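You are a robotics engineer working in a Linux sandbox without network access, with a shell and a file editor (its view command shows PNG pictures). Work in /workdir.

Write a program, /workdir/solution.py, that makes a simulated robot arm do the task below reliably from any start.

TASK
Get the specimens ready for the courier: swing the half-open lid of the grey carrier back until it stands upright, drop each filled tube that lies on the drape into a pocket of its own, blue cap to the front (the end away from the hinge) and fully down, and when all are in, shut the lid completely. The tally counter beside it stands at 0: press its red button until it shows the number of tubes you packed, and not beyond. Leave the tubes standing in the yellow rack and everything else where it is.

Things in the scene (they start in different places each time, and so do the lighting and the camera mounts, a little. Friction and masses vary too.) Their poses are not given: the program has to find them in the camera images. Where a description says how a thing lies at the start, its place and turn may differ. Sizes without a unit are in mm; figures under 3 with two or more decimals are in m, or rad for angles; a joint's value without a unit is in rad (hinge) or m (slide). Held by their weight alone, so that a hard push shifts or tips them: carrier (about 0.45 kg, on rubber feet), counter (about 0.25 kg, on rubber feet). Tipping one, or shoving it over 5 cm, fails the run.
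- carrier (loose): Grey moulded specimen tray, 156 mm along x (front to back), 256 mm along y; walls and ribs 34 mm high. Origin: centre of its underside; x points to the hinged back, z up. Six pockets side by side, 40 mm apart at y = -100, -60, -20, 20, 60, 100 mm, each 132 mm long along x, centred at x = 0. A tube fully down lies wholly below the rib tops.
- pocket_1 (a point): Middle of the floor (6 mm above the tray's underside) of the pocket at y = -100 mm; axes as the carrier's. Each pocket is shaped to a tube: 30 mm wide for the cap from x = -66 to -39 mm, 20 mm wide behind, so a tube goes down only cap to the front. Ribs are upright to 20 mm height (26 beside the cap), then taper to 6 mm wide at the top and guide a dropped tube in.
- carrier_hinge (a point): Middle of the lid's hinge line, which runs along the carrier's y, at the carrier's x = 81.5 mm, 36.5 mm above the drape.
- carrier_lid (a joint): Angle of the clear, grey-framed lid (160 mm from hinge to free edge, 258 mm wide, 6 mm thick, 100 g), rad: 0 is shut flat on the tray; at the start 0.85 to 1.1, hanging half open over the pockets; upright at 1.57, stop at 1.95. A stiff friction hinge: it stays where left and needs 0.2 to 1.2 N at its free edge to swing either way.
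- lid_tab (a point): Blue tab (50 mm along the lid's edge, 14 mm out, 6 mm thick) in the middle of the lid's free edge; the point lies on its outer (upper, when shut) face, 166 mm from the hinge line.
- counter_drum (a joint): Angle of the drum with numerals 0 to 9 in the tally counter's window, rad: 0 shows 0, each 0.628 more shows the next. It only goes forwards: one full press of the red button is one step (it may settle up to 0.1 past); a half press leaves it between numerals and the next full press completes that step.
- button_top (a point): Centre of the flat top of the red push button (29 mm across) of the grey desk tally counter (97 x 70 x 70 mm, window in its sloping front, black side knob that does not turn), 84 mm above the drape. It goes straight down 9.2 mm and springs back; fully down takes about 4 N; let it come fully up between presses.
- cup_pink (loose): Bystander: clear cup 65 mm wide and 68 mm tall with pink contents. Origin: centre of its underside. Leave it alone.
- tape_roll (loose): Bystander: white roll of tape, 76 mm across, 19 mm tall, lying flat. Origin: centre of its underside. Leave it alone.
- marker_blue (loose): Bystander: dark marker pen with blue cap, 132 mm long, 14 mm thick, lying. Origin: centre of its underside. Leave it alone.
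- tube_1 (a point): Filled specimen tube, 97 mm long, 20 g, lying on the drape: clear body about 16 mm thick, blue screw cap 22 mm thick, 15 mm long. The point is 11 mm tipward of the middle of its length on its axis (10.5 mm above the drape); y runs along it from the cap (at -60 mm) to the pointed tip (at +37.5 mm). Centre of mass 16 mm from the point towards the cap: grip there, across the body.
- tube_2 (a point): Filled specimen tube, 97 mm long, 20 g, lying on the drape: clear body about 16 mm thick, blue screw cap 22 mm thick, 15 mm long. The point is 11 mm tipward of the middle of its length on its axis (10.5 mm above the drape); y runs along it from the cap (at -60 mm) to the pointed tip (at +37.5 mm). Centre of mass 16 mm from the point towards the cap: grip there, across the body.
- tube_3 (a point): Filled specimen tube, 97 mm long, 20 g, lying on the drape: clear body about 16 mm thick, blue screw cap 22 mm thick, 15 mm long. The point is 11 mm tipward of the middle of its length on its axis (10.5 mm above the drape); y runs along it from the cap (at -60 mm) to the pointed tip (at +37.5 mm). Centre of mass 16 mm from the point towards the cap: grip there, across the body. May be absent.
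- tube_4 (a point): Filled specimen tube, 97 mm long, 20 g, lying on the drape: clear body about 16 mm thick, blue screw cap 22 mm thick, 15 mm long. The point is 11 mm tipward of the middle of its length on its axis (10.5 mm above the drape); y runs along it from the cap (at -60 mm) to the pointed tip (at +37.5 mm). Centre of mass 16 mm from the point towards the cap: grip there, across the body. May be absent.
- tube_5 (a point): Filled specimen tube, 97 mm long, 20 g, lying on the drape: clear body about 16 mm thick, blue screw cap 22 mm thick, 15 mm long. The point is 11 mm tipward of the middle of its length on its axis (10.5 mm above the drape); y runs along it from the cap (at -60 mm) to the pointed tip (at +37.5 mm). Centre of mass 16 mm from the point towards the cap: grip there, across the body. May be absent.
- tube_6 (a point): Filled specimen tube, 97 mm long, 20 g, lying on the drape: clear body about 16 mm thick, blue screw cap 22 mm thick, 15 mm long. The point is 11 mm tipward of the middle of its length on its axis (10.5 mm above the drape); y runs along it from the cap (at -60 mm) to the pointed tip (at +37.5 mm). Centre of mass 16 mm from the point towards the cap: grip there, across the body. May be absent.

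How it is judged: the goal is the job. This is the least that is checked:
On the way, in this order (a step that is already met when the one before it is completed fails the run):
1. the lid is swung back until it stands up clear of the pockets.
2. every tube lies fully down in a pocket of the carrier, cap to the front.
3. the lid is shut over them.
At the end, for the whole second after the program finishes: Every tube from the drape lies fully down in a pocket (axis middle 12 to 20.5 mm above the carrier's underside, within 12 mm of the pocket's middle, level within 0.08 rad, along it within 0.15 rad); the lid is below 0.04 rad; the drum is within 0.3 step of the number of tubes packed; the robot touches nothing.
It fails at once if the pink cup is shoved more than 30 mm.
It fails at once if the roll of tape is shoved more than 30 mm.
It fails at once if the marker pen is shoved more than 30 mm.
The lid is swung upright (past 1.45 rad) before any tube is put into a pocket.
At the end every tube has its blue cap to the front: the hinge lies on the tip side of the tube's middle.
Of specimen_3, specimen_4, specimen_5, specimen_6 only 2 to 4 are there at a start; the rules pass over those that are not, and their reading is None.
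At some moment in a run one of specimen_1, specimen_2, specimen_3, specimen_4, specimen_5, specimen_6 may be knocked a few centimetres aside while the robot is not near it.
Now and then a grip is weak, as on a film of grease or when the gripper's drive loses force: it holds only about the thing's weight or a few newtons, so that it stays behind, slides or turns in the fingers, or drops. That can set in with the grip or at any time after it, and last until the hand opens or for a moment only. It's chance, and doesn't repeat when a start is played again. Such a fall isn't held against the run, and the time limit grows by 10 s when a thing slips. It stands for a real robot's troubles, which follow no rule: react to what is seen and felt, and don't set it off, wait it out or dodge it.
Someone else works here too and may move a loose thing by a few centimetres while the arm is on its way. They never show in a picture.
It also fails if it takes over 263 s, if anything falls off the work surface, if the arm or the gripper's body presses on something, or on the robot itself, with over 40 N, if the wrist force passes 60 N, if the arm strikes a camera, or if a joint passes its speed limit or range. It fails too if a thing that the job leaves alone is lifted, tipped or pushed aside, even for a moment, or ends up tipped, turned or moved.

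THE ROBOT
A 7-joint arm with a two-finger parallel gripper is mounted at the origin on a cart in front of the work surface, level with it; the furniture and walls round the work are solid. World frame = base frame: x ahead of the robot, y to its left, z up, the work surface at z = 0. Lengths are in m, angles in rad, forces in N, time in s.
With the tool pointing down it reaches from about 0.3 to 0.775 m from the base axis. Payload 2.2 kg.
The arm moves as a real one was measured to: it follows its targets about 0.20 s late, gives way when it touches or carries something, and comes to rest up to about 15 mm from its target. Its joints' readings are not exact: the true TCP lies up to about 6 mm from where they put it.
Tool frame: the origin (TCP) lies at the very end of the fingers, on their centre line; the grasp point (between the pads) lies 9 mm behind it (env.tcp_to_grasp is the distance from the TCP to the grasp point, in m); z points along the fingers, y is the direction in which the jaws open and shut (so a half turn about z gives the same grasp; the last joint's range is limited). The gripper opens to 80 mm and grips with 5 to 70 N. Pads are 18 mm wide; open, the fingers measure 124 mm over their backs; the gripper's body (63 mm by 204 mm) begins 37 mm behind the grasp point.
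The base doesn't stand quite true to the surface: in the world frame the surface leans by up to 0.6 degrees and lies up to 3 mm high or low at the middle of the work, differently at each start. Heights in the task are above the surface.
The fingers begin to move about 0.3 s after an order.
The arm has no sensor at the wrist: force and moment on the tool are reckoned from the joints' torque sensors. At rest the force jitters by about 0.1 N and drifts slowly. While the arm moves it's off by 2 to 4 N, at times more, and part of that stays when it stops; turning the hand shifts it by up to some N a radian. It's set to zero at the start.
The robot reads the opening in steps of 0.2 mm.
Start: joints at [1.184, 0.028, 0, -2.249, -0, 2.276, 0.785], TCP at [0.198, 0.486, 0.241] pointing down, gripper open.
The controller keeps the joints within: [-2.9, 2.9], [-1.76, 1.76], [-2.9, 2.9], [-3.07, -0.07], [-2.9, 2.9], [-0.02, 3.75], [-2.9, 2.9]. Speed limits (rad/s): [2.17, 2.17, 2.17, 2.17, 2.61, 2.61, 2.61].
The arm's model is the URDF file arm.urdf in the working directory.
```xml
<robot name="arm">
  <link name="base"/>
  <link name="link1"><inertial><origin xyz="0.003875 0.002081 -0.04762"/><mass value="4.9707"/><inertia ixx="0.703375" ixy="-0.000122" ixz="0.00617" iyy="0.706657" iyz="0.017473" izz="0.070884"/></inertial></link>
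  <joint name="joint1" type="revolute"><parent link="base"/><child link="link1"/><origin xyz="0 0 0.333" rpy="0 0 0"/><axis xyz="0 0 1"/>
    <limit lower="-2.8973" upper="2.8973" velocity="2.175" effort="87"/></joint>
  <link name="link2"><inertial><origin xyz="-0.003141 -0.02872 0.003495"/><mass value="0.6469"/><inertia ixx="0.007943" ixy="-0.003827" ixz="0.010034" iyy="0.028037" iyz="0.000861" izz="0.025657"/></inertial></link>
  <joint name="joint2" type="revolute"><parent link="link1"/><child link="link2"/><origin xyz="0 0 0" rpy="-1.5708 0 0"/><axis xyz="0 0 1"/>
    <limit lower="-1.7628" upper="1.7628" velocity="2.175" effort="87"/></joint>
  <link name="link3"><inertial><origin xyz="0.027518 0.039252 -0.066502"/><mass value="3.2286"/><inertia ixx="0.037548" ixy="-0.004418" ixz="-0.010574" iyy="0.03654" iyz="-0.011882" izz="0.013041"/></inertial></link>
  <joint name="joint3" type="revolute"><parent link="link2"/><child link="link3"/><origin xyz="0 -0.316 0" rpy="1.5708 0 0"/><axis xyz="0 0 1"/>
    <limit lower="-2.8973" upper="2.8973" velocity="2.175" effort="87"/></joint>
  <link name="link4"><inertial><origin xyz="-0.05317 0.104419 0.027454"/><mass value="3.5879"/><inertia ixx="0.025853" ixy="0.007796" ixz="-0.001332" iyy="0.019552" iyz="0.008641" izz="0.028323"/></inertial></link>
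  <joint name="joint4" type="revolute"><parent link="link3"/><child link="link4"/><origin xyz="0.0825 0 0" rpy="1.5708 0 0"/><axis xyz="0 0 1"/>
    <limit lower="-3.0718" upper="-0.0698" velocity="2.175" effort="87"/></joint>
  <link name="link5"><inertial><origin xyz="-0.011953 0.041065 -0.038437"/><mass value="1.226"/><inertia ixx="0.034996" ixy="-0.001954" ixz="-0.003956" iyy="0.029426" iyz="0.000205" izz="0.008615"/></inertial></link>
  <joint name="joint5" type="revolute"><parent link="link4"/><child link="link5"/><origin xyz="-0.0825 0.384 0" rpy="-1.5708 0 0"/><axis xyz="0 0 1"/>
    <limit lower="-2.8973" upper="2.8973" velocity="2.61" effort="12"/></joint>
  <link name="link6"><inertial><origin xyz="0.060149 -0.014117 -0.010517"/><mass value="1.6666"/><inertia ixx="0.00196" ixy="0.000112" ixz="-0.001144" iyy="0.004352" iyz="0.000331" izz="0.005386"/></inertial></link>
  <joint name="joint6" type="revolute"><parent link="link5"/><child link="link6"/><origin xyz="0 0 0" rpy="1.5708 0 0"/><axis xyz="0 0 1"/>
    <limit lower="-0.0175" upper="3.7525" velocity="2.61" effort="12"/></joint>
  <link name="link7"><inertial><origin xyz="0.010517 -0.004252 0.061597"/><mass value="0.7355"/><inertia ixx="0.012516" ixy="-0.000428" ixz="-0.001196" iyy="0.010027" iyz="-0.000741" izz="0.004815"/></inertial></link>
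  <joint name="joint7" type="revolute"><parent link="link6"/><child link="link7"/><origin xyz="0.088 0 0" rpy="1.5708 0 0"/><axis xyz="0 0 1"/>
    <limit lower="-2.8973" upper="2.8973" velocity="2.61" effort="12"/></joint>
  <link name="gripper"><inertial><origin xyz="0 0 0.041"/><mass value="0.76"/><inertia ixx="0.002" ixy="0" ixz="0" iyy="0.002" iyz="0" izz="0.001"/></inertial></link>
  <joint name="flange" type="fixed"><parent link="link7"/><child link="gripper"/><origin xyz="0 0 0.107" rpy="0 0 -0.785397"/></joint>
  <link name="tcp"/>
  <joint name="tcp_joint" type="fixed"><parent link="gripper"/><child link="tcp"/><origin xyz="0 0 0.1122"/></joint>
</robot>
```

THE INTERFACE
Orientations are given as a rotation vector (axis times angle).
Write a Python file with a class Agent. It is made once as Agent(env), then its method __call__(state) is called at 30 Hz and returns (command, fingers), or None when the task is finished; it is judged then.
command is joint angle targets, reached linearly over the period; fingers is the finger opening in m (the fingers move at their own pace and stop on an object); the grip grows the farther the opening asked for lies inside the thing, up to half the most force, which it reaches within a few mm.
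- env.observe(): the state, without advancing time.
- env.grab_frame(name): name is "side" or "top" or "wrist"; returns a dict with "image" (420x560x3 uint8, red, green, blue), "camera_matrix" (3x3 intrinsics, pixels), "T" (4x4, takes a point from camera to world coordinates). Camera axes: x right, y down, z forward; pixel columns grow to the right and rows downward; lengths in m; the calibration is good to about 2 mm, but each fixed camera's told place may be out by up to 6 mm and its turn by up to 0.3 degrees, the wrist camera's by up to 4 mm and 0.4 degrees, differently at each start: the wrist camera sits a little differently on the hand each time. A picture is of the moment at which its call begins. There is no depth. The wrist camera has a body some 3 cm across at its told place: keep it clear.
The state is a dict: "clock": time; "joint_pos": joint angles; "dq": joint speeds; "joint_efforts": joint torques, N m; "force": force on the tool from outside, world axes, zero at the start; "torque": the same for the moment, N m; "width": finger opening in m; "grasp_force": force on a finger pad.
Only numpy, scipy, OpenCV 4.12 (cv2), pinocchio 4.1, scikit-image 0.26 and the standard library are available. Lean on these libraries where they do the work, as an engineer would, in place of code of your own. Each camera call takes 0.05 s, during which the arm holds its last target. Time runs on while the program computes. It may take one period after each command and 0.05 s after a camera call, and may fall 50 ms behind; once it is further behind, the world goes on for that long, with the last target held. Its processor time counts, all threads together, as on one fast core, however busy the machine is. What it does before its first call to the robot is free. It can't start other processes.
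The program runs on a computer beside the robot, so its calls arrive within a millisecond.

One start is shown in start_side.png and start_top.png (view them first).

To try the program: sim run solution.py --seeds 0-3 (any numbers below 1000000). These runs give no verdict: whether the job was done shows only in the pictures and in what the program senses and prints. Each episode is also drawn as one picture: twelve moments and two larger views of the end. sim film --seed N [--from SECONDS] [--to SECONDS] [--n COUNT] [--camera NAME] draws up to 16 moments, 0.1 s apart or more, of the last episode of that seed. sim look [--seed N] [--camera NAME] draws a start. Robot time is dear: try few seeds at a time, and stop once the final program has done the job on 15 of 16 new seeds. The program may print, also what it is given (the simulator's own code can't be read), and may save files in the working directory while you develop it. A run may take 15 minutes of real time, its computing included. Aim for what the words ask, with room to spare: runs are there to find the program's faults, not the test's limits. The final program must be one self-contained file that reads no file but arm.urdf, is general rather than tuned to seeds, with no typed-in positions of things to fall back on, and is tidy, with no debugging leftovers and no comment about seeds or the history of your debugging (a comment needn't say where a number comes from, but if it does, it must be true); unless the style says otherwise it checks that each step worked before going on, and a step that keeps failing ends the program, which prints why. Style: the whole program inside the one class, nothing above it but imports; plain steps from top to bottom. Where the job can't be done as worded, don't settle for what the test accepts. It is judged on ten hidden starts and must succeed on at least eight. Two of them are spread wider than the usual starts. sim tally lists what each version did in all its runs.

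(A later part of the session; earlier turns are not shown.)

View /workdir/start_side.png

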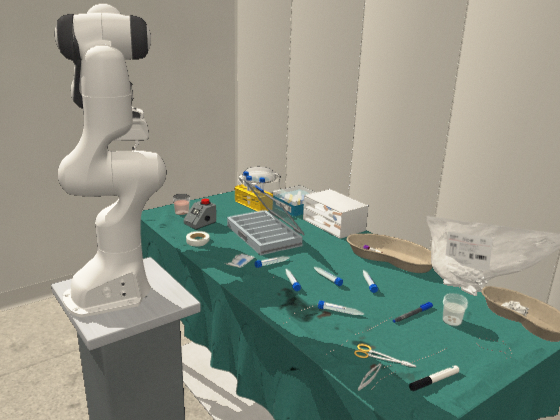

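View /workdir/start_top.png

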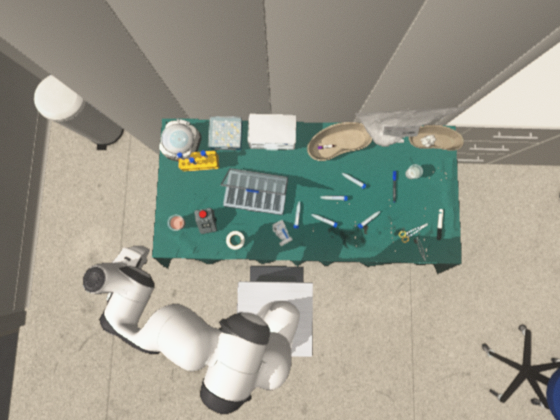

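```bash
cd /workdir; cat > solution.py <<'E'
import itertools

import cv2
import numpy as np
import pinocchio as pin
from scipy import ndimage
from scipy.interpolate import CubicSpline
from scipy.optimize import least_squares
from scipy.spatial import cKDTree


class Agent:
    """Opens the carrier, packs the tubes, shuts the lid and counts the tubes on the tally counter.

    The steps are generators that yield once per control period; one that fails raises RuntimeError.
    Units are m, rad, N and s. A pose is (x, y, z, yaw). The hand always points down and its yaw is
    the direction from the fingers to the wrist camera. A tube's pose is the middle of its cap and
    the direction from tip to cap. Obstacles are columns (x, y, height) standing on the drape.
    """

    # Carrier, in its own frame.
    HALF_DEPTH, HALF_WIDTH, WALL_TOP = 0.078, 0.128, 0.034
    POCKETS_Y = np.array([-0.10, -0.06, -0.02, 0.02, 0.06, 0.10])
    SEAT_X, SEAT_Z = -0.0525, 0.017  # middle of a cap that lies fully down
    HINGE_X, HINGE_Z = 0.0815, 0.0365
    LID_LENGTH, TAB_END, UPRIGHT = 0.160, 0.174, 1.62

    # Tubes and counter.
    CAP_RADIUS, CAP_LENGTH, CAP_TO_GRIP = 0.011, 0.015, 0.0365
    BUTTON_TOP, BUTTON_STROKE = 0.084, 0.0092

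    # The arm follows its targets like a damped spring, in tool and joint space, with dry friction.
    PERIOD = 1 / 30
    TOOL_STIFFNESS = np.array([400, 400, 400, 15, 15, 15])
    TOOL_DAMPING = np.array([37, 37, 37, 2, 2, 2])
    JOINT_STIFFNESS = np.diag([35, 25, 50, 21, 35, 25, 10])
    JOINT_DAMPING = np.diag([5, 7, 5, 5, 3, 2.4, 1.3])
    FRICTION = np.array([0.7, 1.25, 0.85, 0.9, 0.6, 0.5, 0.42])
    UNBALANCED_WEIGHT = 1.7
    YAW_RANGE = (-1.95, 3.55)  # of the hand, from the direction in which the arm reaches
    REACH = 0.775

    def __init__(self, env):
        cv2.setNumThreads(1)
        self.env = env
        self.model = pin.buildModelFromUrdf("arm.urdf")
        self.data = self.model.createData()
        self.tcp = self.model.getFrameId("tcp")
        self.flange = self.model.getFrameId("gripper")
        self.state = env.observe()
        self.target = np.array(self.state["joint_pos"])
        self.past_targets = [self.target] * 4
        self.trim = np.zeros(7)
        self.opening = 0.0
        self.press_force = 0.0
        self.pose = self.hand_pose()
        self.home = self.pose.copy()
        self.level = 0.0  # the arm's reading of z when the fingertips touch the drape
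        self.camera_shift = np.zeros(3)  # correction of the top camera's told place
        self.misses = []  # places where the top camera saw a tube and the wrist camera none
        self.steps = self.job()

    def __call__(self, state):
        self.state = state
        try:
            next(self.steps)
        except StopIteration:
            return None
        except RuntimeError as why:
            print(f"Giving up: {why}.")
            return None
        return self.servo(), self.opening

    # ------------------------------------------------------------------ the job

    def job(self):
        self.survey()
        yield from self.persist(self.open_lid)
        yield from self.persist(self.feel_level)
        while (yield from self.persist(self.pack_next_tube, tries=6)):
            pass
        count = int(self.filled.sum())
        yield from self.persist(self.shut_lid)
        for _ in range(count):
            yield from self.persist(self.press_button)
        yield from self.rise(0.18)
        print(f"Done: {count} tubes packed, lid shut, button pressed {count} times.")

    def persist(self, step, tries=3):
        """Runs a step until it works, backing off upwards after each failure."""
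        name = step.__name__.replace("_", " ")
        for _ in range(tries):
            try:
                return (yield from step())
            except RuntimeError as why:
                reason = str(why)
            print(f"{self.state['clock']:.0f} s, {name}: {reason}.")
            self.press_force = 0.0
            yield from self.rise(0.12)
            if self.holding():
                yield from self.set_down()
        raise RuntimeError(f"'{name}' failed {tries} times, lastly because {reason}")

    def survey(self):
        """Finds the carrier, the tubes and all that stands tall while the arm is out of the way."""
        self.first_views = self.look("top"), self.look("side")
        self.carrier = self.search_carrier(self.first_views[0], np.array([0.5, 0, 0, 0]), 0.6, 0.8)
        self.carrier = self.fit_carrier(self.first_views[0], free=[0, 1, 3])
        self.lid = self.measure_lid(self.first_views[0])
        self.first_tubes = self.find_loose_tubes(self.first_views[0])
        self.scenery = self.carve_scenery(self.first_views)
        self.clutter = self.find_clutter(self.first_views[0], self.carrier, 0.7)

    def open_lid(self):
        """Pushes the tab back along its arc with the side of the shut fingers."""
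        self.opening = 0.0
        from_above = self.carrier.copy()
        yield from self.inspect_lid()
        shift = (self.carrier - from_above)[:3] * [1, 1, 0]
        if np.linalg.norm(shift) < 0.02:  # more than this is a moved carrier, not the camera's error
            self.camera_shift += shift
            self.scenery += shift

        def pushing(angle):
            x, _, z = self.lid_point(angle, self.TAB_END)
            return self.over_carrier(x - 0.012, 0, z - 0.020)

        if self.lid < self.UPRIGHT - 0.08:
            x, _, z = self.lid_point(self.lid, self.TAB_END)
            yield from self.move(self.over_carrier(x - 0.035, 0, z + 0.03),
                                 self.over_carrier(x - 0.035, 0, z - 0.02))
            yield from self.move(pushing(self.lid), speed=0.05)
            yield from self.follow([pushing(a) for a in self.ramp(self.lid, self.UPRIGHT, 1.8)])
            yield from self.wait(0.3)
            yield from self.move(self.over_carrier(0.05, 0, 0.20))
            yield from self.inspect_lid()
        if self.lid < self.UPRIGHT - 0.10:
            raise RuntimeError(f"the lid stands at only {self.lid:.2f} rad")

    def feel_level(self):
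        """Touches the middle rib to learn how the arm's readings relate to heights above the drape."""
        yield from self.move(self.over_carrier(-0.02, 0, 0.22), self.over_carrier(-0.02, 0, 0.055))
        height = yield from self.touch_down(0.04)
        if abs(height - self.WALL_TOP) > 0.012:
            raise RuntimeError("the carrier's rib is not where it was seen")
        self.level += height - self.WALL_TOP
        yield from self.rise(0.07)

    def pack_next_tube(self):
        """Packs one more tube. Returns False once all lie in their pockets."""
        yield from self.inspect_pockets()
        if self.strays:
            yield from self.rescue(self.strays[0])
        else:
            tubes = yield from self.look_for_tubes()
            if not tubes:
                yield from self.confirm_all_packed()
                return False
            yield from self.pick(min(tubes, key=lambda tube: self.plan_grip(tube, self.clutter)[0]))
        before = self.filled.sum()
        if self.holding():
            yield from self.drop_in_pocket()
        yield from self.inspect_pockets()
        if self.filled.sum() <= before:
            raise RuntimeError("the tube does not lie fully down in a pocket")
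        return True

    def look_for_tubes(self):
        """Tubes on the drape. If none shows, the arm goes aside in case it hides one."""
        for viewpoint in (self.pose, np.r_[self.home[:3], self.pose[3]]):
            yield from self.travel(viewpoint)
            view = self.look("top")
            tubes = [tube for tube in self.find_loose_tubes(view) if not self.disproved(tube)]
            if tubes:
                self.clutter = self.find_clutter(view, self.carrier, 0.7)
                break
        return tubes

    def confirm_all_packed(self):
        yield from self.inspect_pockets()
        expected = sum(not self.disproved(tube) for tube in self.first_tubes)
        if self.strays or self.filled.sum() < max(expected, 1):
            raise RuntimeError(f"{self.filled.sum()} of {expected} tubes are packed and no other shows")

    def pick(self, tube):
        """Grips a tube across its body, going by the wrist camera, and lifts it."""
        rest = tube[2] - self.carrier[2] - self.CAP_RADIUS  # height of what it lies on
        _, grip, self.opening, _ = self.plan_grip(tube, self.clutter)
        for _ in range(3):
            hover = self.at_height(grip, rest + 0.125)
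            yield from self.travel(hover)
            view = self.look("wrist")
            seen = self.nearest(self.find_tubes(view, tube[2]) if rest > 0.005
                                else self.find_loose_tubes(view), tube, 0.07)
            if seen is None:
                self.misses.append(tube)
                raise RuntimeError("the tube is not where it was seen")
            tube = seen
            _, grip, self.opening, blocked = self.plan_grip(tube, self.find_clutter(view, tube, 0.12))
            if self.distance(grip, hover) < 0.025 and abs(grip[3] - hover[3]) < 0.5:
                break
        if blocked:
            raise RuntimeError("there was no room for the fingers beside the tube")
        yield from self.travel(self.at_height(grip, rest + 0.045))
        if self.nearest(self.find_caps(self.look("wrist"), tube[2]), tube, 0.007) is None:
            raise RuntimeError("the tube moved as the hand came down")
        yield from self.move(self.at_height(grip, rest + 0.028), settle=0)
        height = yield from self.touch_down(rest + 0.045)
        if height > rest + 0.011:
            raise RuntimeError("a finger landed on something beside the tube")
        yield from self.move(self.at_height(grip, height + 0.0015), settle=0)
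        yield from self.set_fingers(0.0)
        yield from self.rise(0.07)
        if not self.holding():
            raise RuntimeError("the tube stayed behind")
        if np.cos(grip[3] - tube[3]) < 0:
            raise RuntimeError("the tube could only be gripped the wrong way round")

    def drop_in_pocket(self):
        """Lines the tube up beside the carrier, carries it over the empty pockets and lets it go."""
        empty = self.POCKETS_Y[~self.filled]
        if not len(empty):
            raise RuntimeError("no pocket is free")
        entry = np.clip(self.to_local(self.carrier, self.pose[:3])[1], -0.20, 0.20)
        if abs(entry) > self.HALF_WIDTH:
            entry = 0.20 * np.sign(entry)
        pocket = empty[np.argmax(np.abs(empty - entry))]
        yield from self.travel(self.over_carrier(self.SEAT_X + self.CAP_TO_GRIP, entry, 0.06))
        cap = self.measure_held_cap(self.look("wrist"))

        def above_pocket(height):
            return self.over_carrier(self.SEAT_X + cap[0], pocket + cap[1], height)

        yield from self.move(above_pocket(0.054))
        for _ in range(5):
            view = self.look("wrist")
            cap = self.measure_held_cap(view)
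            if not self.track_carrier(view):
                yield from self.inspect_carrier(0.0, 0.17)
                yield from self.travel(above_pocket(0.054))
                continue
            error = np.abs(view["hand"] - above_pocket(self.WALL_TOP + 0.003))
            if np.all(error < [0.002, 0.002, 0.003, 0.04]):
                yield from self.set_fingers(0.032)
                yield from self.rise(0.07)
                return
            yield from self.move(above_pocket(self.WALL_TOP + 0.003))
        raise RuntimeError("the tube could not be lined up with its pocket")

    def set_down(self):
        """Lays the held tube on the nearest free patch of drape, where it can be gripped afresh."""
        spots = self.grid(self.pose, 0.3, 0.02, 0).reshape(-1, 3)[:, :2]
        spots = spots[np.abs(np.linalg.norm(spots, axis=1) - 0.53) < 0.15]
        room = np.minimum(cKDTree(self.clutter[:, :2]).query(spots)[0],
                          cKDTree(self.obstacles()[:, :2]).query(spots)[0] - 0.04)
        x, y = spots[np.argmax(np.minimum(room, 0.08) - 0.05 * np.linalg.norm(spots - self.pose[:2], axis=1))]
        spot = np.array([x, y, 0, np.arctan2(y, x) + 2.3])
        yield from self.travel(self.at_height(spot, 0.08))
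        yield from self.move(self.at_height(spot, 0.045))
        yield from self.creep(0.04, lambda force: force > 5)
        yield from self.set_fingers(0.04)
        yield from self.rise(0.10)

    def rescue(self, tube):
        """Deals with a tube that lies on the carrier instead of down in a pocket."""
        yield from self.pick(tube)

    def shut_lid(self):
        """Sweeps the lid forwards and down with the fingertips until it rests on the tray."""
        self.opening = 0.0
        yield from self.inspect_lid()
        y = min((0.0, -0.05, 0.05, -0.10, 0.10),
                key=lambda y: max(np.linalg.norm(self.over_carrier(0.13, y, 0)[:2]), self.REACH - 0.02))

        def pushing(angle):
            x, _, z = self.lid_point(angle + 0.02, self.LID_LENGTH - 0.010)
            return self.over_carrier(x + 0.009, y, z)

        behind = pushing(self.lid + 0.16)
        yield from self.move(self.at_height(behind, 0.245), behind)
        yield from self.follow([pushing(a) for a in self.ramp(self.lid + 0.16, 0.10, 4.0)])
        yield from self.wait(0.2)
        height = yield from self.touch_down(0.04, pad_force=2.5)
        yield from self.rise(0.13)
        gap = height - self.WALL_TOP - 0.006
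        if abs(gap) > 0.004:
            raise RuntimeError(f"the lid stopped {1000 * gap:.0f} mm from shut")
        self.lid = self.measure_lid(self.look("wrist"))
        if self.lid > 0.15:
            raise RuntimeError("the lid did not stay down")

    def press_button(self):
        """One press, counted only if the button is felt to go its whole stroke and to come up again."""
        height = self.carrier[2] + self.BUTTON_TOP - 0.004
        button = self.find_button(self.look("wrist"), height)
        if button is None:
            button = self.find_button(self.look("top"), height)
        if button is None:
            yield from self.travel(np.r_[self.home[:3], self.pose[3]])
            button = self.find_button(self.look("top"), height)
        for _ in range(4):
            if button is None:
                raise RuntimeError("the red button is not to be seen")
            columns = self.obstacles()
            columns = columns[np.linalg.norm(columns[:, :2] - button[:2], axis=1) > 0.08]
            above = min((self.at_height([*button, np.arctan2(button[1], button[0]) + turn], 0.075)
                         for turn in (2.6, 3.0, 2.2, 3.4, 1.8, 1.4)),
                        key=lambda pose: self.overlap(pose, 0.0, columns))
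            yield from self.travel(self.at_height(above, 0.125), columns)
            button = self.find_button(self.look("wrist"), height)
            if button is not None and self.distance(button, above) < 0.003:
                break
        else:
            raise RuntimeError("the fingers could not be lined up with the button")
        yield from self.move(self.at_height(above, self.BUTTON_TOP + 0.010), settle=0.1)
        top = yield from self.touch_down(0.025, speed=0.02)
        for share in self.ramp(0, 1, 0.7):
            self.press_force = 7.0 * share
            yield from self.follow([self.at_height(above, top - share * self.BUTTON_STROKE)])
        yield from self.wait(0.35)
        stroke = top - (self.hand_pose()[2] - self.level)
        self.press_force = 0.0
        yield from self.rise(0.125)
        if abs(stroke - self.BUTTON_STROKE) > 0.0025:
            raise RuntimeError(f"the button went down {1000 * stroke:.1f} mm")

    # ------------------------------------------------------------------ checks

    def inspect_carrier(self, x, height):
        """Finds the carrier afresh from above, in case it was moved. Returns the view."""
        for _ in range(3):
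            yield from self.travel(self.over_carrier(x, 0.019, height))
            view = self.look("wrist")
            before = self.carrier
            self.carrier = self.search_carrier(view, before, 0.24, 0.4)
            self.carrier = self.fit_carrier(view, free=[0, 1, 2, 3])
            if self.distance(before, self.carrier) < 0.02:
                return view
        raise RuntimeError("the carrier cannot be pinned down")

    def inspect_lid(self):
        x = max(self.lid_point(self.lid, self.TAB_END)[0] - 0.025, -0.04)
        self.lid = self.measure_lid((yield from self.inspect_carrier(x, 0.28)))

    def inspect_pockets(self):
        """Notes which pockets hold a tube fully down, cap to the front, and which tubes lie astray."""
        view = yield from self.inspect_carrier(0.0, 0.16)
        self.filled, self.strays = np.zeros(len(self.POCKETS_Y), bool), []
        for tube in self.find_tubes(view, self.carrier[2] + self.SEAT_Z, contrast=-np.inf):
            x, y, _ = self.to_local(self.carrier, tube[:3])
            pocket = np.argmin(np.abs(self.POCKETS_Y - y))
            if (abs(x - self.SEAT_X) < 0.009 and abs(y - self.POCKETS_Y[pocket]) < 0.006
                    and np.cos(tube[3] - self.carrier[3]) < -np.cos(0.15)):
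                self.filled[pocket] = True
            elif self.on_carrier(tube[:3], 0.005):
                self.strays.append(tube)

    def holding(self):
        return self.opening == 0 and 0.010 < self.state["width"] < 0.028

    def disproved(self, tube):
        return sum(self.distance(tube, miss) < 0.02 for miss in self.misses) >= 2

    # ------------------------------------------------------------------ seeing

    def look(self, camera):
        """A picture as maps of how drape-like, blue, red and pale each pixel is, with its projection."""
        hand = self.hand_pose(self.env.observe())
        frame = self.env.grab_frame(camera)
        red, green, blue = cv2.split(cv2.GaussianBlur(frame["image"].astype(np.float32), (3, 3), 0.5) + 2)
        place = np.array(frame["T"])
        if camera == "top":
            place[:3, 3] += self.camera_shift
        view = {"hand": hand, "eye": place[:3, 3],
                "projection": frame["camera_matrix"] @ np.linalg.inv(place)[:3],
                "blue": (blue - np.maximum(red, green)) / (blue + green),
                "red": (red - np.maximum(green, blue)) / (red + green),
                "pale": np.log(red)}
        view["drape"] = np.clip(((green - red) / (green + red) - 0.08) / 0.14, 0, 1) * (view["blue"] < 0.1)
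        if camera == "wrist":  # the rows from the fingertips down say nothing about the drape
            view["drape"][int(self.project(view, self.to_world(hand, [0.016, 0, 0]))[1]):] = np.nan
        return view

    def search_carrier(self, view, near, span, turn):
        """Rough pose of the carrier: a rectangle of its size with drape before it and at its sides."""
        step, best = 0.004, (-np.inf, None)
        points = self.grid(near, span, step, near[2] + self.WALL_TOP)
        solid = np.nan_to_num(1 - 2 * self.sample(view, "drape", points))
        patch = self.grid([0, 0], 0.18, step, 0)
        for yaw in near[3] + np.arange(-turn, turn + 0.01, 0.05):
            x, y, _ = np.moveaxis(self.to_local([0, 0, 0, yaw], patch), -1, 0)
            outside = np.maximum(np.abs(x) - self.HALF_DEPTH, np.abs(y) - self.HALF_WIDTH)
            inner = (outside < 0) * np.where((outside > -0.016) & (x < 0.04), 4, 1)
            ring = (outside > 0) & (outside < 0.016) & (x < 0.04)
            score = cv2.filter2D(solid, -1, inner / inner.sum() - ring / ring.sum(),
                                 borderType=cv2.BORDER_CONSTANT)
            if score.max() > best[0]:
                best = score.max(), np.r_[points.reshape(-1, 3)[score.argmax(), :2], near[2], yaw]
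        if best[0] < 0.9:
            raise RuntimeError("the carrier is not to be seen")
        return best[1]

    def carrier_edges(self, view, pose):
        """Pixels where the drape meets the carrier's front and sides, with each one's model edge."""
        eye, pixels, edges = self.to_local(pose, view["eye"]), [], []
        offsets = np.arange(-0.018, 0.018, 0.0005)
        front = [(-self.HALF_DEPTH, y, -1, 0) for y in np.arange(-0.11, 0.111, 0.005) if abs(y) > 0.036]
        sides = [(x, s * self.HALF_WIDTH, 0, s) for x in np.arange(-0.065, 0.05, 0.005) for s in (-1, 1)]
        for x, y, *normal in front + sides:
            z = 0.002 if (eye[:2] - [x, y]) @ normal > 0 else self.WALL_TOP - 0.001
            line = self.to_world(pose, [x, y, z] + np.outer(offsets, [*normal, 0]))
            rise = np.nan_to_num(ndimage.gaussian_filter1d(self.sample(view, "drape", line), 3, order=1))
            if rise.max() > 0.06:
                pixels.append(self.project(view, line[rise.argmax()]))
                edges.append([x, y, z, *normal])
        return np.array(pixels), np.array(edges)

    def fit_carrier(self, view, free):
        """The carrier's pose with the given components fitted to its outline."""
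        pose = self.carrier.copy()

        def misfit(values):
            pose[free] = values
            seen = self.to_local(pose, self.on_plane(view, pixels, pose[2] + edges[:, 2]))
            return np.sum((seen - edges[:, :3])[:, :2] * edges[:, 3:], axis=1) * 1000

        for _ in range(2):
            pixels, edges = self.carrier_edges(view, pose)
            if len(edges) < 5 * len(free):
                raise RuntimeError("the carrier's outline is not to be seen")
            pose[free] = least_squares(misfit, pose[free], loss="soft_l1", f_scale=0.5, x_scale=0.01).x
        return pose

    def track_carrier(self, view):
        """Refines the carrier's place from its front edge and ribs, seen from close by. False if it moved."""
        try:
            pose = self.fit_carrier(view, free=[0])
        except RuntimeError:
            return False
        xs, ys = np.arange(-0.063, -0.005, 0.002), np.arange(-0.13, 0.13, 0.00025)
        tops = np.stack(np.broadcast_arrays(xs[:, None], ys, self.WALL_TOP), axis=-1)
        slope = ndimage.gaussian_filter1d(self.sample(view, "pale", self.to_world(pose, tops)), 2, order=1)
        strength = np.minimum(np.abs(np.median(np.nan_to_num(slope), axis=0)), 0.015)
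        strength = ndimage.gaussian_filter1d(strength, 3)
        rib_edges = np.r_[self.POCKETS_Y - 0.017, self.POCKETS_Y + 0.017]
        shifts = np.arange(-0.02, 0.02, 0.00025)
        shift = shifts[np.interp(rib_edges + shifts[:, None], ys, strength).sum(axis=1).argmax()]
        pose[:3] = self.to_world(pose, [0, shift, 0])
        if self.distance(pose, self.carrier) > 0.005:
            return False
        self.carrier = pose
        return True

    def measure_lid(self, view):
        """The lid angle that puts the tab where the picture is blue, with nothing blue beside it."""
        angles = np.arange(-0.1, 2.0, 0.01)

        def blueness(ys):
            points = np.array([[self.lid_point(a, r, y) for r in (0.163, 0.167, 0.171) for y in ys] for a in angles])
            return np.clip(np.nan_to_num(self.sample(view, "blue", self.to_world(self.carrier, points))), 0, 0.3).mean(axis=1)

        score = ndimage.gaussian_filter1d(blueness((-0.02, -0.01, 0, 0.01, 0.02)), 3)
        if score.max() < 0.06:
            raise RuntimeError("the lid's blue tab is not to be seen")
        return angles[score.argmax()]

    def find_blobs(self, view, colour, threshold, z):
        """Patches of a colour laid on the plane at z, each as (points, middle, width, length)."""
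        labels, _ = ndimage.label(view[colour] > threshold)
        for label, window in enumerate(ndimage.find_objects(labels), 1):
            pixels = np.argwhere(labels[window] == label)[:, ::-1] + [window[1].start, window[0].start]
            if len(pixels) >= 5:
                points = self.on_plane(view, pixels, z)
                yield points, points.mean(axis=0), *sorted(cv2.minAreaRect(np.float32(points[:, :2]))[1])

    def find_caps(self, view, z):
        """Middles of the cap-sized blue patches; one twice as long may be two caps that touch."""
        caps = []
        for points, middle, width, length in self.find_blobs(view, "blue", 0.14, z):
            if width > 0.006 and 0.011 < length < 0.036:
                caps.append(middle)
            elif width > 0.006 and 0.036 <= length < 0.065:
                along = (points - middle) @ np.linalg.eigh(np.cov(points.T))[1][:, -1]
                caps += [points[sign * along > np.max(sign * along) - 0.02].mean(axis=0) for sign in (-1, 1)]
        return caps

    def find_tubes(self, view, z, contrast=0.3):
        """Poses of the caps from which a pale bar of a tube's size leads away."""
        yaws = np.radians(np.arange(360))
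        bar = np.stack(np.broadcast_arrays(-np.linspace(0.013, 0.072, 16)[:, None],
                                           [-0.004, 0, 0.004, -0.013, 0.013], 0), axis=-1)
        turned = (bar[..., 0] + 1j * bar[..., 1]) * np.exp(1j * yaws)[:, None, None]
        bars = np.stack([turned.real, turned.imag, np.zeros(turned.shape)], axis=-1)
        tubes = []
        for cap in self.find_caps(view, z):
            pale = self.sample(view, "pale", cap + bars)
            ridge = np.nan_to_num(pale[..., :3].mean(axis=-1) - pale[..., 3:].max(axis=-1))
            score = ndimage.gaussian_filter1d(np.clip(ridge, -0.2, 0.8).mean(axis=1), 2.5, mode="wrap")
            if score.max() > contrast:
                tubes.append(np.r_[cap, yaws[score.argmax()]])
        return tubes

    def find_loose_tubes(self, view):
        """The tubes that lie on the drape within reach."""
        z = self.carrier[2] + self.CAP_RADIUS
        tab = self.on_plane(view, self.project(view, self.to_world(self.carrier, self.lid_point(self.lid, 0.167))), z)
        tubes = []
        for tube in self.find_tubes(view, z):
            around = np.nan_to_num(self.sample(view, "drape", self.grid(tube, 0.04, 0.005, z)), nan=0.5)
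            if (around.mean() > 0.3 and np.linalg.norm(tube[:2]) < self.REACH + 0.07
                    and not self.on_carrier(tube[:3], 0.0) and self.distance(tube, tab) > 0.03):
                tubes.append(tube)
        return tubes

    def fit_cap(self, view, tube):
        """A cap's middle in space, from the place and the size of its outline."""
        points = min(self.find_blobs(view, "blue", 0.2, tube[2]), key=lambda blob: self.distance(blob[1], tube))[0]
        angles = np.linspace(0, 2 * np.pi, 48, endpoint=False)
        circle = np.c_[np.cos(angles), np.sin(angles)]
        rims = np.array([[end * self.CAP_LENGTH / 2, *point] for end in (-1, 1) for point in self.CAP_RADIUS * circle])
        extent = np.max(self.project(view, points) @ circle.T, axis=0)

        def misfit(middle):
            return np.max(self.project(view, self.to_world([*middle, tube[3]], rims)) @ circle.T, axis=0) - extent

        return least_squares(misfit, tube[:3], loss="soft_l1", x_scale=0.01).x

    def measure_held_cap(self, view):
        """Where the held tube's cap is in the hand's frame; fails unless the tube sits level and straight."""
        if not self.holding():
            raise RuntimeError("the tube fell out of the fingers")
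        hand = view["hand"]
        expected = self.to_world(hand, [self.CAP_TO_GRIP, 0, 0.009])
        cap = self.nearest(self.find_caps(view, expected[2]), expected, 0.04)
        if cap is not None:
            cap = self.to_local(hand, self.fit_cap(view, np.r_[cap, hand[3]]))
        if cap is None or abs(cap[1]) > 0.008 or abs(cap[2] - 0.009) > 0.011:
            raise RuntimeError("the tube turned in the fingers")
        return cap

    def find_button(self, view, z):
        """Middle of the reddest patch of the button's size within reach, or None."""
        patches = [(np.median(self.sample(view, "red", points)), middle)
                   for points, middle, width, length in self.find_blobs(view, "red", 0.45, z)
                   if 0.018 < width and length < 0.042 and np.linalg.norm(middle[:2]) < self.REACH + 0.05]
        return max(patches, key=lambda patch: patch[0])[1] if patches else None

    def find_clutter(self, view, middle, span):
        """Low columns wherever something other than drape shows."""
        points = self.grid(middle, span, 0.003, self.carrier[2] + 0.01)
        covered = ndimage.binary_opening(self.sample(view, "drape", points) < 0.4, np.ones((3, 3)))
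        return points[covered] * [1, 1, 0] + [0, 0, 0.02]

    def carve_scenery(self, views):
        """Tall things other than the carrier: each column grows until a camera sees drape through it."""
        points = self.grid([0.5, 0], 0.8, 0.006, 0)
        points = points[(points[..., 0] > 0.25) & (np.linalg.norm(points, axis=-1) < self.REACH + 0.15)]
        growing = ~self.on_carrier(points, 0.03)
        for _ in range(32):
            points[growing, 2] += 0.005
            for view in views:
                growing[growing] = ~(self.sample(view, "drape", points[growing]) > 0.5)
        return points[points[:, 2] > 0.035]

    # ------------------------------------------------------------------ planning

    def obstacles(self):
        """Columns for the scenery, the tray and the lid."""
        ys = np.linspace(-self.HALF_WIDTH, self.HALF_WIDTH, 44)
        tray = [[x, y, self.WALL_TOP] for x in np.linspace(-self.HALF_DEPTH, self.HINGE_X + 0.004, 28) for y in ys]
        lid = [self.lid_point(self.lid, r, y) for r in np.linspace(0, self.TAB_END, 10) for y in ys]
        return np.vstack([self.scenery, self.to_world(self.carrier * [1, 1, 0, 1], tray + lid)])

    def overlap(self, pose, opening, columns):
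        """How deep any column reaches into the room that the hand needs at a pose; 0 if none does."""
        columns = columns[columns[:, 2] > pose[2] - self.level]
        hand = self.to_local(pose, columns + [0, 0, self.level])
        arm = self.to_local([*pose[:3], np.arctan2(pose[1], pose[0])], columns + [0, 0, self.level])
        boxes = [  # columns, middle x and y, half sizes, height of the underside
            (hand, 0, 0, 0.014, opening / 2 + 0.020, 0.0),  # fingertips
            (hand, 0, 0, 0.016, opening / 2 + 0.027, 0.021),  # fingers
            (hand, 0, 0, 0.042, 0.113, 0.040),  # gripper's body
            (hand, 0.065, 0.019, 0.047, 0.030, 0.065),  # wrist camera
            (hand, 0, 0, 0.055, 0.055, 0.105),  # wrist
            (arm, -0.07, 0, 0.090, 0.080, 0.140)]  # end of the forearm
        return max(np.minimum.reduce([half_x - np.abs(p[:, 0] - x), half_y - np.abs(p[:, 1] - y),
                                      p[:, 2] - underside]).max(initial=0)
                   for p, x, y, half_x, half_y, underside in boxes)

    def around_tube(self, tube, clutter):
        """The columns near a tube, without the tube itself."""
        x, y, _ = self.to_local(tube, clutter).T
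        columns = np.vstack([self.obstacles(), clutter[(np.abs(x + 0.041) > 0.057) | (np.abs(y) > 0.016)]])
        return columns[np.linalg.norm(columns[:, :2] - tube[:2], axis=1) < 0.22]

    def plan_grip(self, tube, clutter):
        """The best grip as (cost, pose, opening, blocked).

        Best is square across the centre of mass with the camera over the cap. Where that has no room, the
        grip moves along the tube, comes askew (the closing fingers turn the tube) or the other way round.
        """
        rest = tube[2] - self.carrier[2] - self.CAP_RADIUS
        columns = self.around_tube(tube, clutter)
        options = sorted((4 * flip + 2.5 * abs(skew) + 50 * abs(slide) + 100 * (0.011 - play), flip, skew, slide, play)
                         for flip, skew, slide, play in itertools.product(
                             (0, 1), (0, -0.18, 0.18, -0.4, 0.4, -0.6, 0.6, -0.8, 0.8),
                             (0, -0.007, 0.007, -0.013, 0.016, 0.026), (0.011, 0.007)))
        best = np.inf, None, None, True
        for cost, flip, skew, slide, play in options:
            if cost >= best[0]:
                break
            grip = self.to_world(tube, [-self.CAP_TO_GRIP - slide, 0, 0])
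            grip = self.at_height([*grip, self.wrist_yaw(grip, tube[3] + skew + np.pi * flip)], rest)
            if not self.YAW_RANGE[0] < grip[3] - np.arctan2(grip[1], grip[0]) < self.YAW_RANGE[1]:
                continue
            opening = 0.016 / np.cos(skew) + 0.018 * abs(np.tan(skew)) + 2 * play
            depth = max(self.overlap(grip, opening, columns), np.linalg.norm(grip[:2]) - self.REACH)
            x, y, z = self.to_local([*grip[:2], rest, tube[3] + skew / 2], columns).T
            swept = (z > 0) & (np.abs(x - slide + 0.005) < 0.05) & (np.abs(y) < 0.01 + np.abs(x * np.tan(skew / 2)))
            cost += 600 * depth + 5 * (skew != 0 and swept.any())
            if cost < best[0]:
                best = cost, grip, opening, depth > 0.008
        return best

    def travel(self, goal, columns=None):
        """Goes to a pose by the lowest route on which the hand and a held tube clear all obstacles."""
        columns = (self.obstacles() if columns is None else columns) + [0, 0, 0.012]
        start, opening = self.pose, max(self.opening, self.state["width"])
        if np.allclose(start, goal, atol=0.001):
            return
        routes = [[goal]]
        for z in np.linspace(max(start[2], goal[2]), max(start[2], goal[2], self.level + 0.25), 4):
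            up, down = np.r_[start[:2], z, start[3]], np.r_[goal[:2], z, goal[3]]
            routes += [[up, (up + down) / 2 * [inward, inward, 1, 1], down, goal] if inward else [up, down, goal]
                       for inward in (0, 0.85)]
        for route in routes[:-1]:
            poses = [pose for a, b in itertools.pairwise([start] + route) for pose in
                     np.linspace(a, b, 2 + int(np.linalg.norm((b - a) * [1, 1, 1, 0.1]) / 0.02))]
            allowed = max(self.overlap(pose, opening, columns) for pose in (start, goal)) + 0.001
            if all(np.linalg.norm(pose[:2]) > 0.3 and self.overlap(pose, opening, columns) < allowed for pose in poses):
                break
        yield from self.move(*route)

    # ------------------------------------------------------------------ moving

    def move(self, *waypoints, speed=0.28, settle=0.3):
        """Moves along straight lines through the waypoints, rounding the corners a little."""
        legs, end, last = [], 0.0, 0.0
        for a, b in itertools.pairwise([self.pose, *waypoints]):
            length, turn = np.linalg.norm((b - a)[:3]), abs(b[3] - a[3])
            if length + turn > 1e-5:
                duration = max(0.25 + 1.9 * np.sqrt(length), length / speed, 0.25 + turn / 1.1)
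                legs.append((end - 0.4 * min(last, duration), duration, b - a))
                end, last = legs[-1][0] + duration, duration
        if legs:
            times = np.arange(self.PERIOD, end + self.PERIOD, self.PERIOD)
            yield from self.follow(self.pose + sum(np.outer(self.ease((times - begin) / duration), change)
                                                   for begin, duration, change in legs))
            yield from self.wait(settle)

    def rise(self, height):
        if self.pose[2] < self.level + height:
            yield from self.move(self.at_height(self.pose, height), settle=0.15)

    def follow(self, poses):
        """Plays poses, one per period or as much slower as the joints need; stops at a collision."""
        path = [np.r_[self.target, self.pose]]
        for pose in poses:
            path.append(np.r_[self.solve_joints(pose, path[-1][:7]), pose])
        load = np.max(np.abs(np.diff(path, axis=0))[:, :7] / self.PERIOD / self.model.velocityLimit)
        count = int(np.ceil(len(poses) * max(1.0, load / 0.7)))
        force = self.state["force"]
        for point in CubicSpline(np.linspace(0, 1, len(path)), path)(np.linspace(0, 1, count + 1)[1:]):
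            self.target, self.pose = point[:7], point[7:]
            yield
            if min(np.linalg.norm(self.state["force"] - force), np.linalg.norm(self.state["force"])) > 22:
                self.halt()
                raise RuntimeError("the hand ran into something")

    def creep(self, depth, stop, speed=0.03):
        """Lowers the hand until stop(rise of the upward force) holds. Returns that height, or None."""
        force = self.state["force"][2]
        for _ in range(int(depth / speed / self.PERIOD)):
            yield from self.follow([self.pose - [0, 0, speed * self.PERIOD, 0]])
            if stop(self.state["force"][2] - force):
                self.halt()
                return self.pose[2] - self.level
        return None

    def touch_down(self, depth, pad_force=0.3, speed=0.03):
        """Lowers the empty fingers until they meet something. Returns its height."""
        height = yield from self.creep(
            depth, lambda force: self.state["grasp_force"] > pad_force or force > 6 + pad_force, speed)
        if height is None:
            raise RuntimeError("the fingers met nothing")
        return height

    def halt(self):
        self.pose = self.hand_pose()
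        self.target = self.solve_joints(self.pose, self.target)
        self.past_targets = [self.target] * 4

    def set_fingers(self, opening):
        self.opening = opening
        yield from self.wait(0.45 + abs(self.state["width"] - max(opening, 0.012)) / 0.09)

    def wait(self, seconds):
        for _ in range(round(seconds / self.PERIOD)):
            yield

    def servo(self):
        """The command that keeps the springy arm on its target against inertia, damping and friction."""
        self.past_targets = self.past_targets[1:] + [self.target]
        due, older, old, new = self.past_targets
        speed = (new - old) / self.PERIOD
        acceleration = np.clip((new - 2 * old + older) / self.PERIOD ** 2, -5, 5)
        error = due - self.state["joint_pos"]
        if np.abs(speed).max() < 0.3:
            self.trim = np.clip(self.trim + self.PERIOD * np.tanh(error / 0.0015), -0.5, 0.5)
        jacobian = pin.computeFrameJacobian(self.model, self.data, new, self.flange, pin.LOCAL_WORLD_ALIGNED)
        stiffness = jacobian.T * self.TOOL_STIFFNESS @ jacobian + self.JOINT_STIFFNESS
        damping = jacobian.T * self.TOOL_DAMPING @ jacobian + self.JOINT_DAMPING
        torque = (pin.crba(self.model, self.data, new) @ acceleration + damping @ speed
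                  + self.FRICTION * (0.8 * np.tanh((error + 0.5 * speed) / 0.0015) + self.trim)
                  + jacobian[2] * (self.UNBALANCED_WEIGHT - self.press_force))
        command = new + 0.3 * np.clip(error, -0.03, 0.03) + np.linalg.solve(stiffness, torque)
        return np.clip(command, self.model.lowerPositionLimit + 0.03, self.model.upperPositionLimit - 0.03)

    def solve_joints(self, pose, guess):
        """Joint angles for a hand pose. The elbow stays up unless the last joint runs out of range."""
        radius = np.linalg.norm(pose[:2])
        place = np.r_[pose[:2] * min(1, (self.REACH + 0.005) / radius), pose[2]]
        goal = pin.SE3(pin.rpy.rpyToMatrix(np.pi, 0, pose[3]), place)
        excess = pose[3] - np.arctan2(pose[1], pose[0]) - self.YAW_RANGE[1]
        joints, free = guess.copy(), [0, 1, 3, 4, 5, 6]
        joints[2] = np.clip(2 * radius * excess, 0, 0.7)
        for _ in range(20):
            jacobian = pin.computeFrameJacobian(self.model, self.data, joints, self.tcp)[:, free]
            error = pin.log6(pin.updateFramePlacement(self.model, self.data, self.tcp).actInv(goal)).vector
            if np.abs(error).max() < 1e-6:
                break
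            joints[free] += np.linalg.solve(jacobian.T @ jacobian + 1e-5 * np.eye(6), jacobian.T @ error)
        return np.clip(joints, self.model.lowerPositionLimit + 0.06, self.model.upperPositionLimit - 0.06)

    def hand_pose(self, state=None):
        pin.forwardKinematics(self.model, self.data, np.array((state or self.state)["joint_pos"]))
        tool = pin.updateFramePlacement(self.model, self.data, self.tcp)
        yaw = np.arctan2(tool.rotation[1, 0], tool.rotation[0, 0])
        return np.r_[tool.translation, self.wrist_yaw(tool.translation, yaw)]

    # ------------------------------------------------------------------ geometry

    def wrist_yaw(self, place, yaw):
        """The yaw, give or take whole turns, that is nearest the middle of the wrist's range at a place."""
        middle = np.arctan2(place[1], place[0]) + np.mean(self.YAW_RANGE)
        return middle + (yaw - middle + np.pi) % (2 * np.pi) - np.pi

    def at_height(self, pose, height):
        return np.array([pose[0], pose[1], self.level + height, pose[3]])

    def over_carrier(self, x, y, height):
        """A hand pose in the carrier's frame, with the camera on the side away from the lid."""
        return self.at_height([*self.to_world(self.carrier, [x, y, 0]), self.carrier[3] + np.pi], height)

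    def on_carrier(self, points, margin):
        local = np.abs(self.to_local(self.carrier, points))
        return (local[..., 0] < self.HALF_DEPTH + margin) & (local[..., 1] < self.HALF_WIDTH + margin)

    def lid_point(self, angle, radius, y=0.0):
        return [self.HINGE_X - radius * np.cos(angle), y, self.HINGE_Z + radius * np.sin(angle)]

    def nearest(self, things, place, within):
        close = [thing for thing in things if self.distance(thing, place) < within]
        return min(close, key=lambda thing: self.distance(thing, place), default=None)

    def ramp(self, start, end, seconds):
        return start + (end - start) * self.ease(np.linspace(0, 1, round(seconds / self.PERIOD)))

    def sample(self, view, name, points):
        """A view's map at points in space; NaN outside the picture."""
        pixels = np.moveaxis(self.project(view, points), -1, 0)[::-1]
        return ndimage.map_coordinates(view[name], pixels, order=1, cval=np.nan)

    @staticmethod
    def project(view, points):
        rays = points @ view["projection"][:, :3].T + view["projection"][:, 3]
        return rays[..., :2] / np.maximum(rays[..., 2:], 1e-6)

    @staticmethod
    def on_plane(view, pixels, z):
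        inverse = np.linalg.inv(view["projection"][:, :3])
        rays = pixels @ inverse[:, :2].T + inverse[:, 2]
        return view["eye"] + rays * ((z - view["eye"][2]) / rays[..., 2])[..., None]

    @staticmethod
    def grid(middle, span, step, z):
        offsets = np.arange(-span, span + step / 2, step)
        return np.stack(np.broadcast_arrays(middle[0] + offsets[:, None], middle[1] + offsets, z), axis=-1)

    @staticmethod
    def to_world(pose, points):
        return np.asarray(points) @ pin.rpy.rpyToMatrix(0, 0, pose[3]).T + pose[:3]

    @staticmethod
    def to_local(pose, points):
        return (np.asarray(points) - pose[:3]) @ pin.rpy.rpyToMatrix(0, 0, pose[3])

    @staticmethod
    def distance(a, b):
        return np.hypot(a[0] - b[0], a[1] - b[1])

    @staticmethod
    def ease(share):
        share = np.clip(share, 0, 1)
        return share ** 3 * (10 - 15 * share + 6 * share ** 2)
E
cat > dev/off.py <<'E'
import sys,time; sys.path[:0]=['dev','.']
from util import *
from solution import Agent
np.set_printoptions(precision=4,suppress=True,linewidth=200)
class Env:
    def __init__(s): s.f={}; s.q=np.array([1.184,.028,0,-2.249,0,2.276,.785]); s.w=.016
    def observe(s): return dict(joint_pos=s.q,width=s.w,clock=0,force=np.zeros(3),grasp_force=0)
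    def grab_frame(s,n): return s.f[n]
env=Env(); a=Agent(env)
E
cat > dev/t1.py <<'E'
from off import *
p0=pickle.load(open('data/p0.pkl','rb')); env.f=dict(p0)
t=time.time(); a.survey(); print('survey',time.time()-t,a.carrier,a.lid,len(a.scenery),len(a.clutter))
for tb in a.first_tubes: t=time.time(); print(tb,a.plan_grip(tb,a.clutter),time.time()-t)
im=np.zeros((800,1600,3),np.uint8)
for x,y,z in np.vstack([a.clutter,a.obstacles()]): cv2.circle(im,(int(800-y*1000),int(950-x*1000)),3,cv2.applyColorMap(np.uint8([[min(255,z*1500)]]),cv2.COLORMAP_JET)[0,0].tolist(),-1)
cv2.imwrite('/tmp/m2.png',im)
fr,log=pickle.load(open('data/p1.pkl','rb'))
import probe1; pa=probe1.Agent(None); Q=[l[0]['joint_pos'] for l in log]; TT=np.array([pa.fk(q) for q in Q])
def view(n):
    f=env.f['wrist']=fr[n+'_wrist']; env.q=Q[np.abs(TT-f['tcp']).sum((1,2)).argmin()]; return a.look('wrist')
for n in 'car1 car2 car3 car4 put4 car5'.split():
    t=time.time();v=view(n); a.carrier=a.search_carrier(v,a.carrier,.24,.4); c=a.carrier; a.carrier=a.fit_carrier(v,[0,1,2,3]); print(n,c,a.carrier,time.time()-t)
    if n=='car1': print(a.measure_lid(v))
    if n=='put4': print([(a.to_local(a.carrier,t[:3]),t[3],a.to_local(a.carrier,a.fit_cap(v,t))) for t in a.find_tubes(v,a.carrier[2]+.017,-9)])
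for n in 'tube4 put1 put2'.split():
    v=view(n); print(n,a.measure_held_cap(v),a.track_carrier(v),a.carrier)
for n in 'tube1 tube2'.split():
    v=view(n); print(n,[(t,a.fit_cap(v,t)) for t in a.find_loose_tubes(v)])
for n in 'counter but1 but2'.split(): print(n,a.find_button(view(n),a.carrier[2]+.08))
it=[]
for s in range(40):
    im=cv2.imread(f'data/looks/top_{s}.png')[...,::-1].copy(); env.f['top']=dict(p0['top'],image=im)
    try: a.survey()
    except RuntimeError as e: print(s,e); continue
    v=a.first_views[0]; im=cv2.resize(im,None,fx=2,fy=2); P=lambda p:(a.project(v,np.array(p))*2+.5).astype(np.int32)
    cv2.polylines(im,[P(a.to_world(a.carrier,[[-.078,-.128,.034],[-.078,.128,.034],[.078,.128,.034],[.078,-.128,.034]]))],True,(255,0,0))
    for t in a.first_tubes: cv2.polylines(im,[P(a.to_world(t,[[0,0,0],[-.09,0,0]]))],False,(255,0,0),2)
    b=a.find_button(v,.08)
    if b is not None: cv2.circle(im,P(b).tolist(),12,(255,255,0),2)
    it.append((f'{s} n={len(a.first_tubes)} {a.lid:.2f}',im[220:550,290:930]))
sheet(it,'/tmp/m.png',5,.62)
E
python3 dev/t1.py
```

View /tmp/m.png

View /tmp/m2.png

```text
survey 0.3068687915802002 [ 0.5034  0.1764  0.     -0.1505] 1.0799999999999994 7132 170989
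[ 0.5872 -0.1837  0.011   5.2011] (np.float64(0.0), array([ 0.5701, -0.1515, -0.    , -1.0821]), np.float64(0.038), np.False_) 0.02345871925354004
[ 0.5831 -0.3034  0.011   3.6652] (np.float64(7.550483282071111), array([ 0.6286, -0.2771, -0.    ,  3.0652]), np.float64(0.05370051558234753), np.False_) 0.06531429290771484
[ 0.5018 -0.3602  0.011   5.3756] (np.float64(0.0), array([ 0.4793, -0.3315, -0.    , -0.9076]), np.float64(0.038), np.False_) 0.017183542251586914
[ 0.4817 -0.0092  0.011   2.6005] (np.float64(1.8), array([ 0.5267, -0.0362, -0.    ,  2.2005]), np.float64(0.04698154879141873), np.False_) 0.03712892532348633
[ 0.4586 -0.1297  0.011   1.2915] (np.float64(0.0), array([ 0.4485, -0.1648, -0.    ,  1.2915]), np.float64(0.038), np.False_) 0.015597343444824219
[ 0.4267 -0.4261  0.011   0.8203] (np.float64(9.350000000000053), array([ 0.4066, -0.4477, -0.    ,  0.8203]), np.float64(0.038), np.True_) 0.048935890197753906
car1 [ 0.5074  0.1764  0.     -0.1505] [ 0.5132  0.1753  0.0105 -0.1461] 0.055922746658325195
1.0499999999999994
car2 [ 0.4972  0.1793  0.0105 -0.1461] [ 0.5102  0.1782  0.0086 -0.1417] 0.04652857780456543
car3 [ 0.5022  0.1782  0.0086 -0.1417] [ 0.5104  0.178   0.008  -0.1411] 0.045426368713378906
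car4 [ 0.5064  0.178   0.008  -0.1411] [ 0.5124  0.1761  0.0088 -0.1421] 0.044922590255737305
Traceback (most recent call last):
  File "/workdir/dev/t1.py", line 13, in <module>
    t=time.time();v=view(n); a.carrier=a.search_carrier(v,a.carrier,.24,.4); c=a.carrier; a.carrier=a.fit_carrier(v,[0,1,2,3]); print(n,c,a.carrier,time.time()-t)
                                                                                                    ~~~~~~~~~~~~~^^^^^^^^^^^^^
  File "/workdir/solution.py", line 430, in fit_carrier
    raise RuntimeError("the carrier's outline is not to be seen")
RuntimeError: the carrier's outline is not to be seen
```

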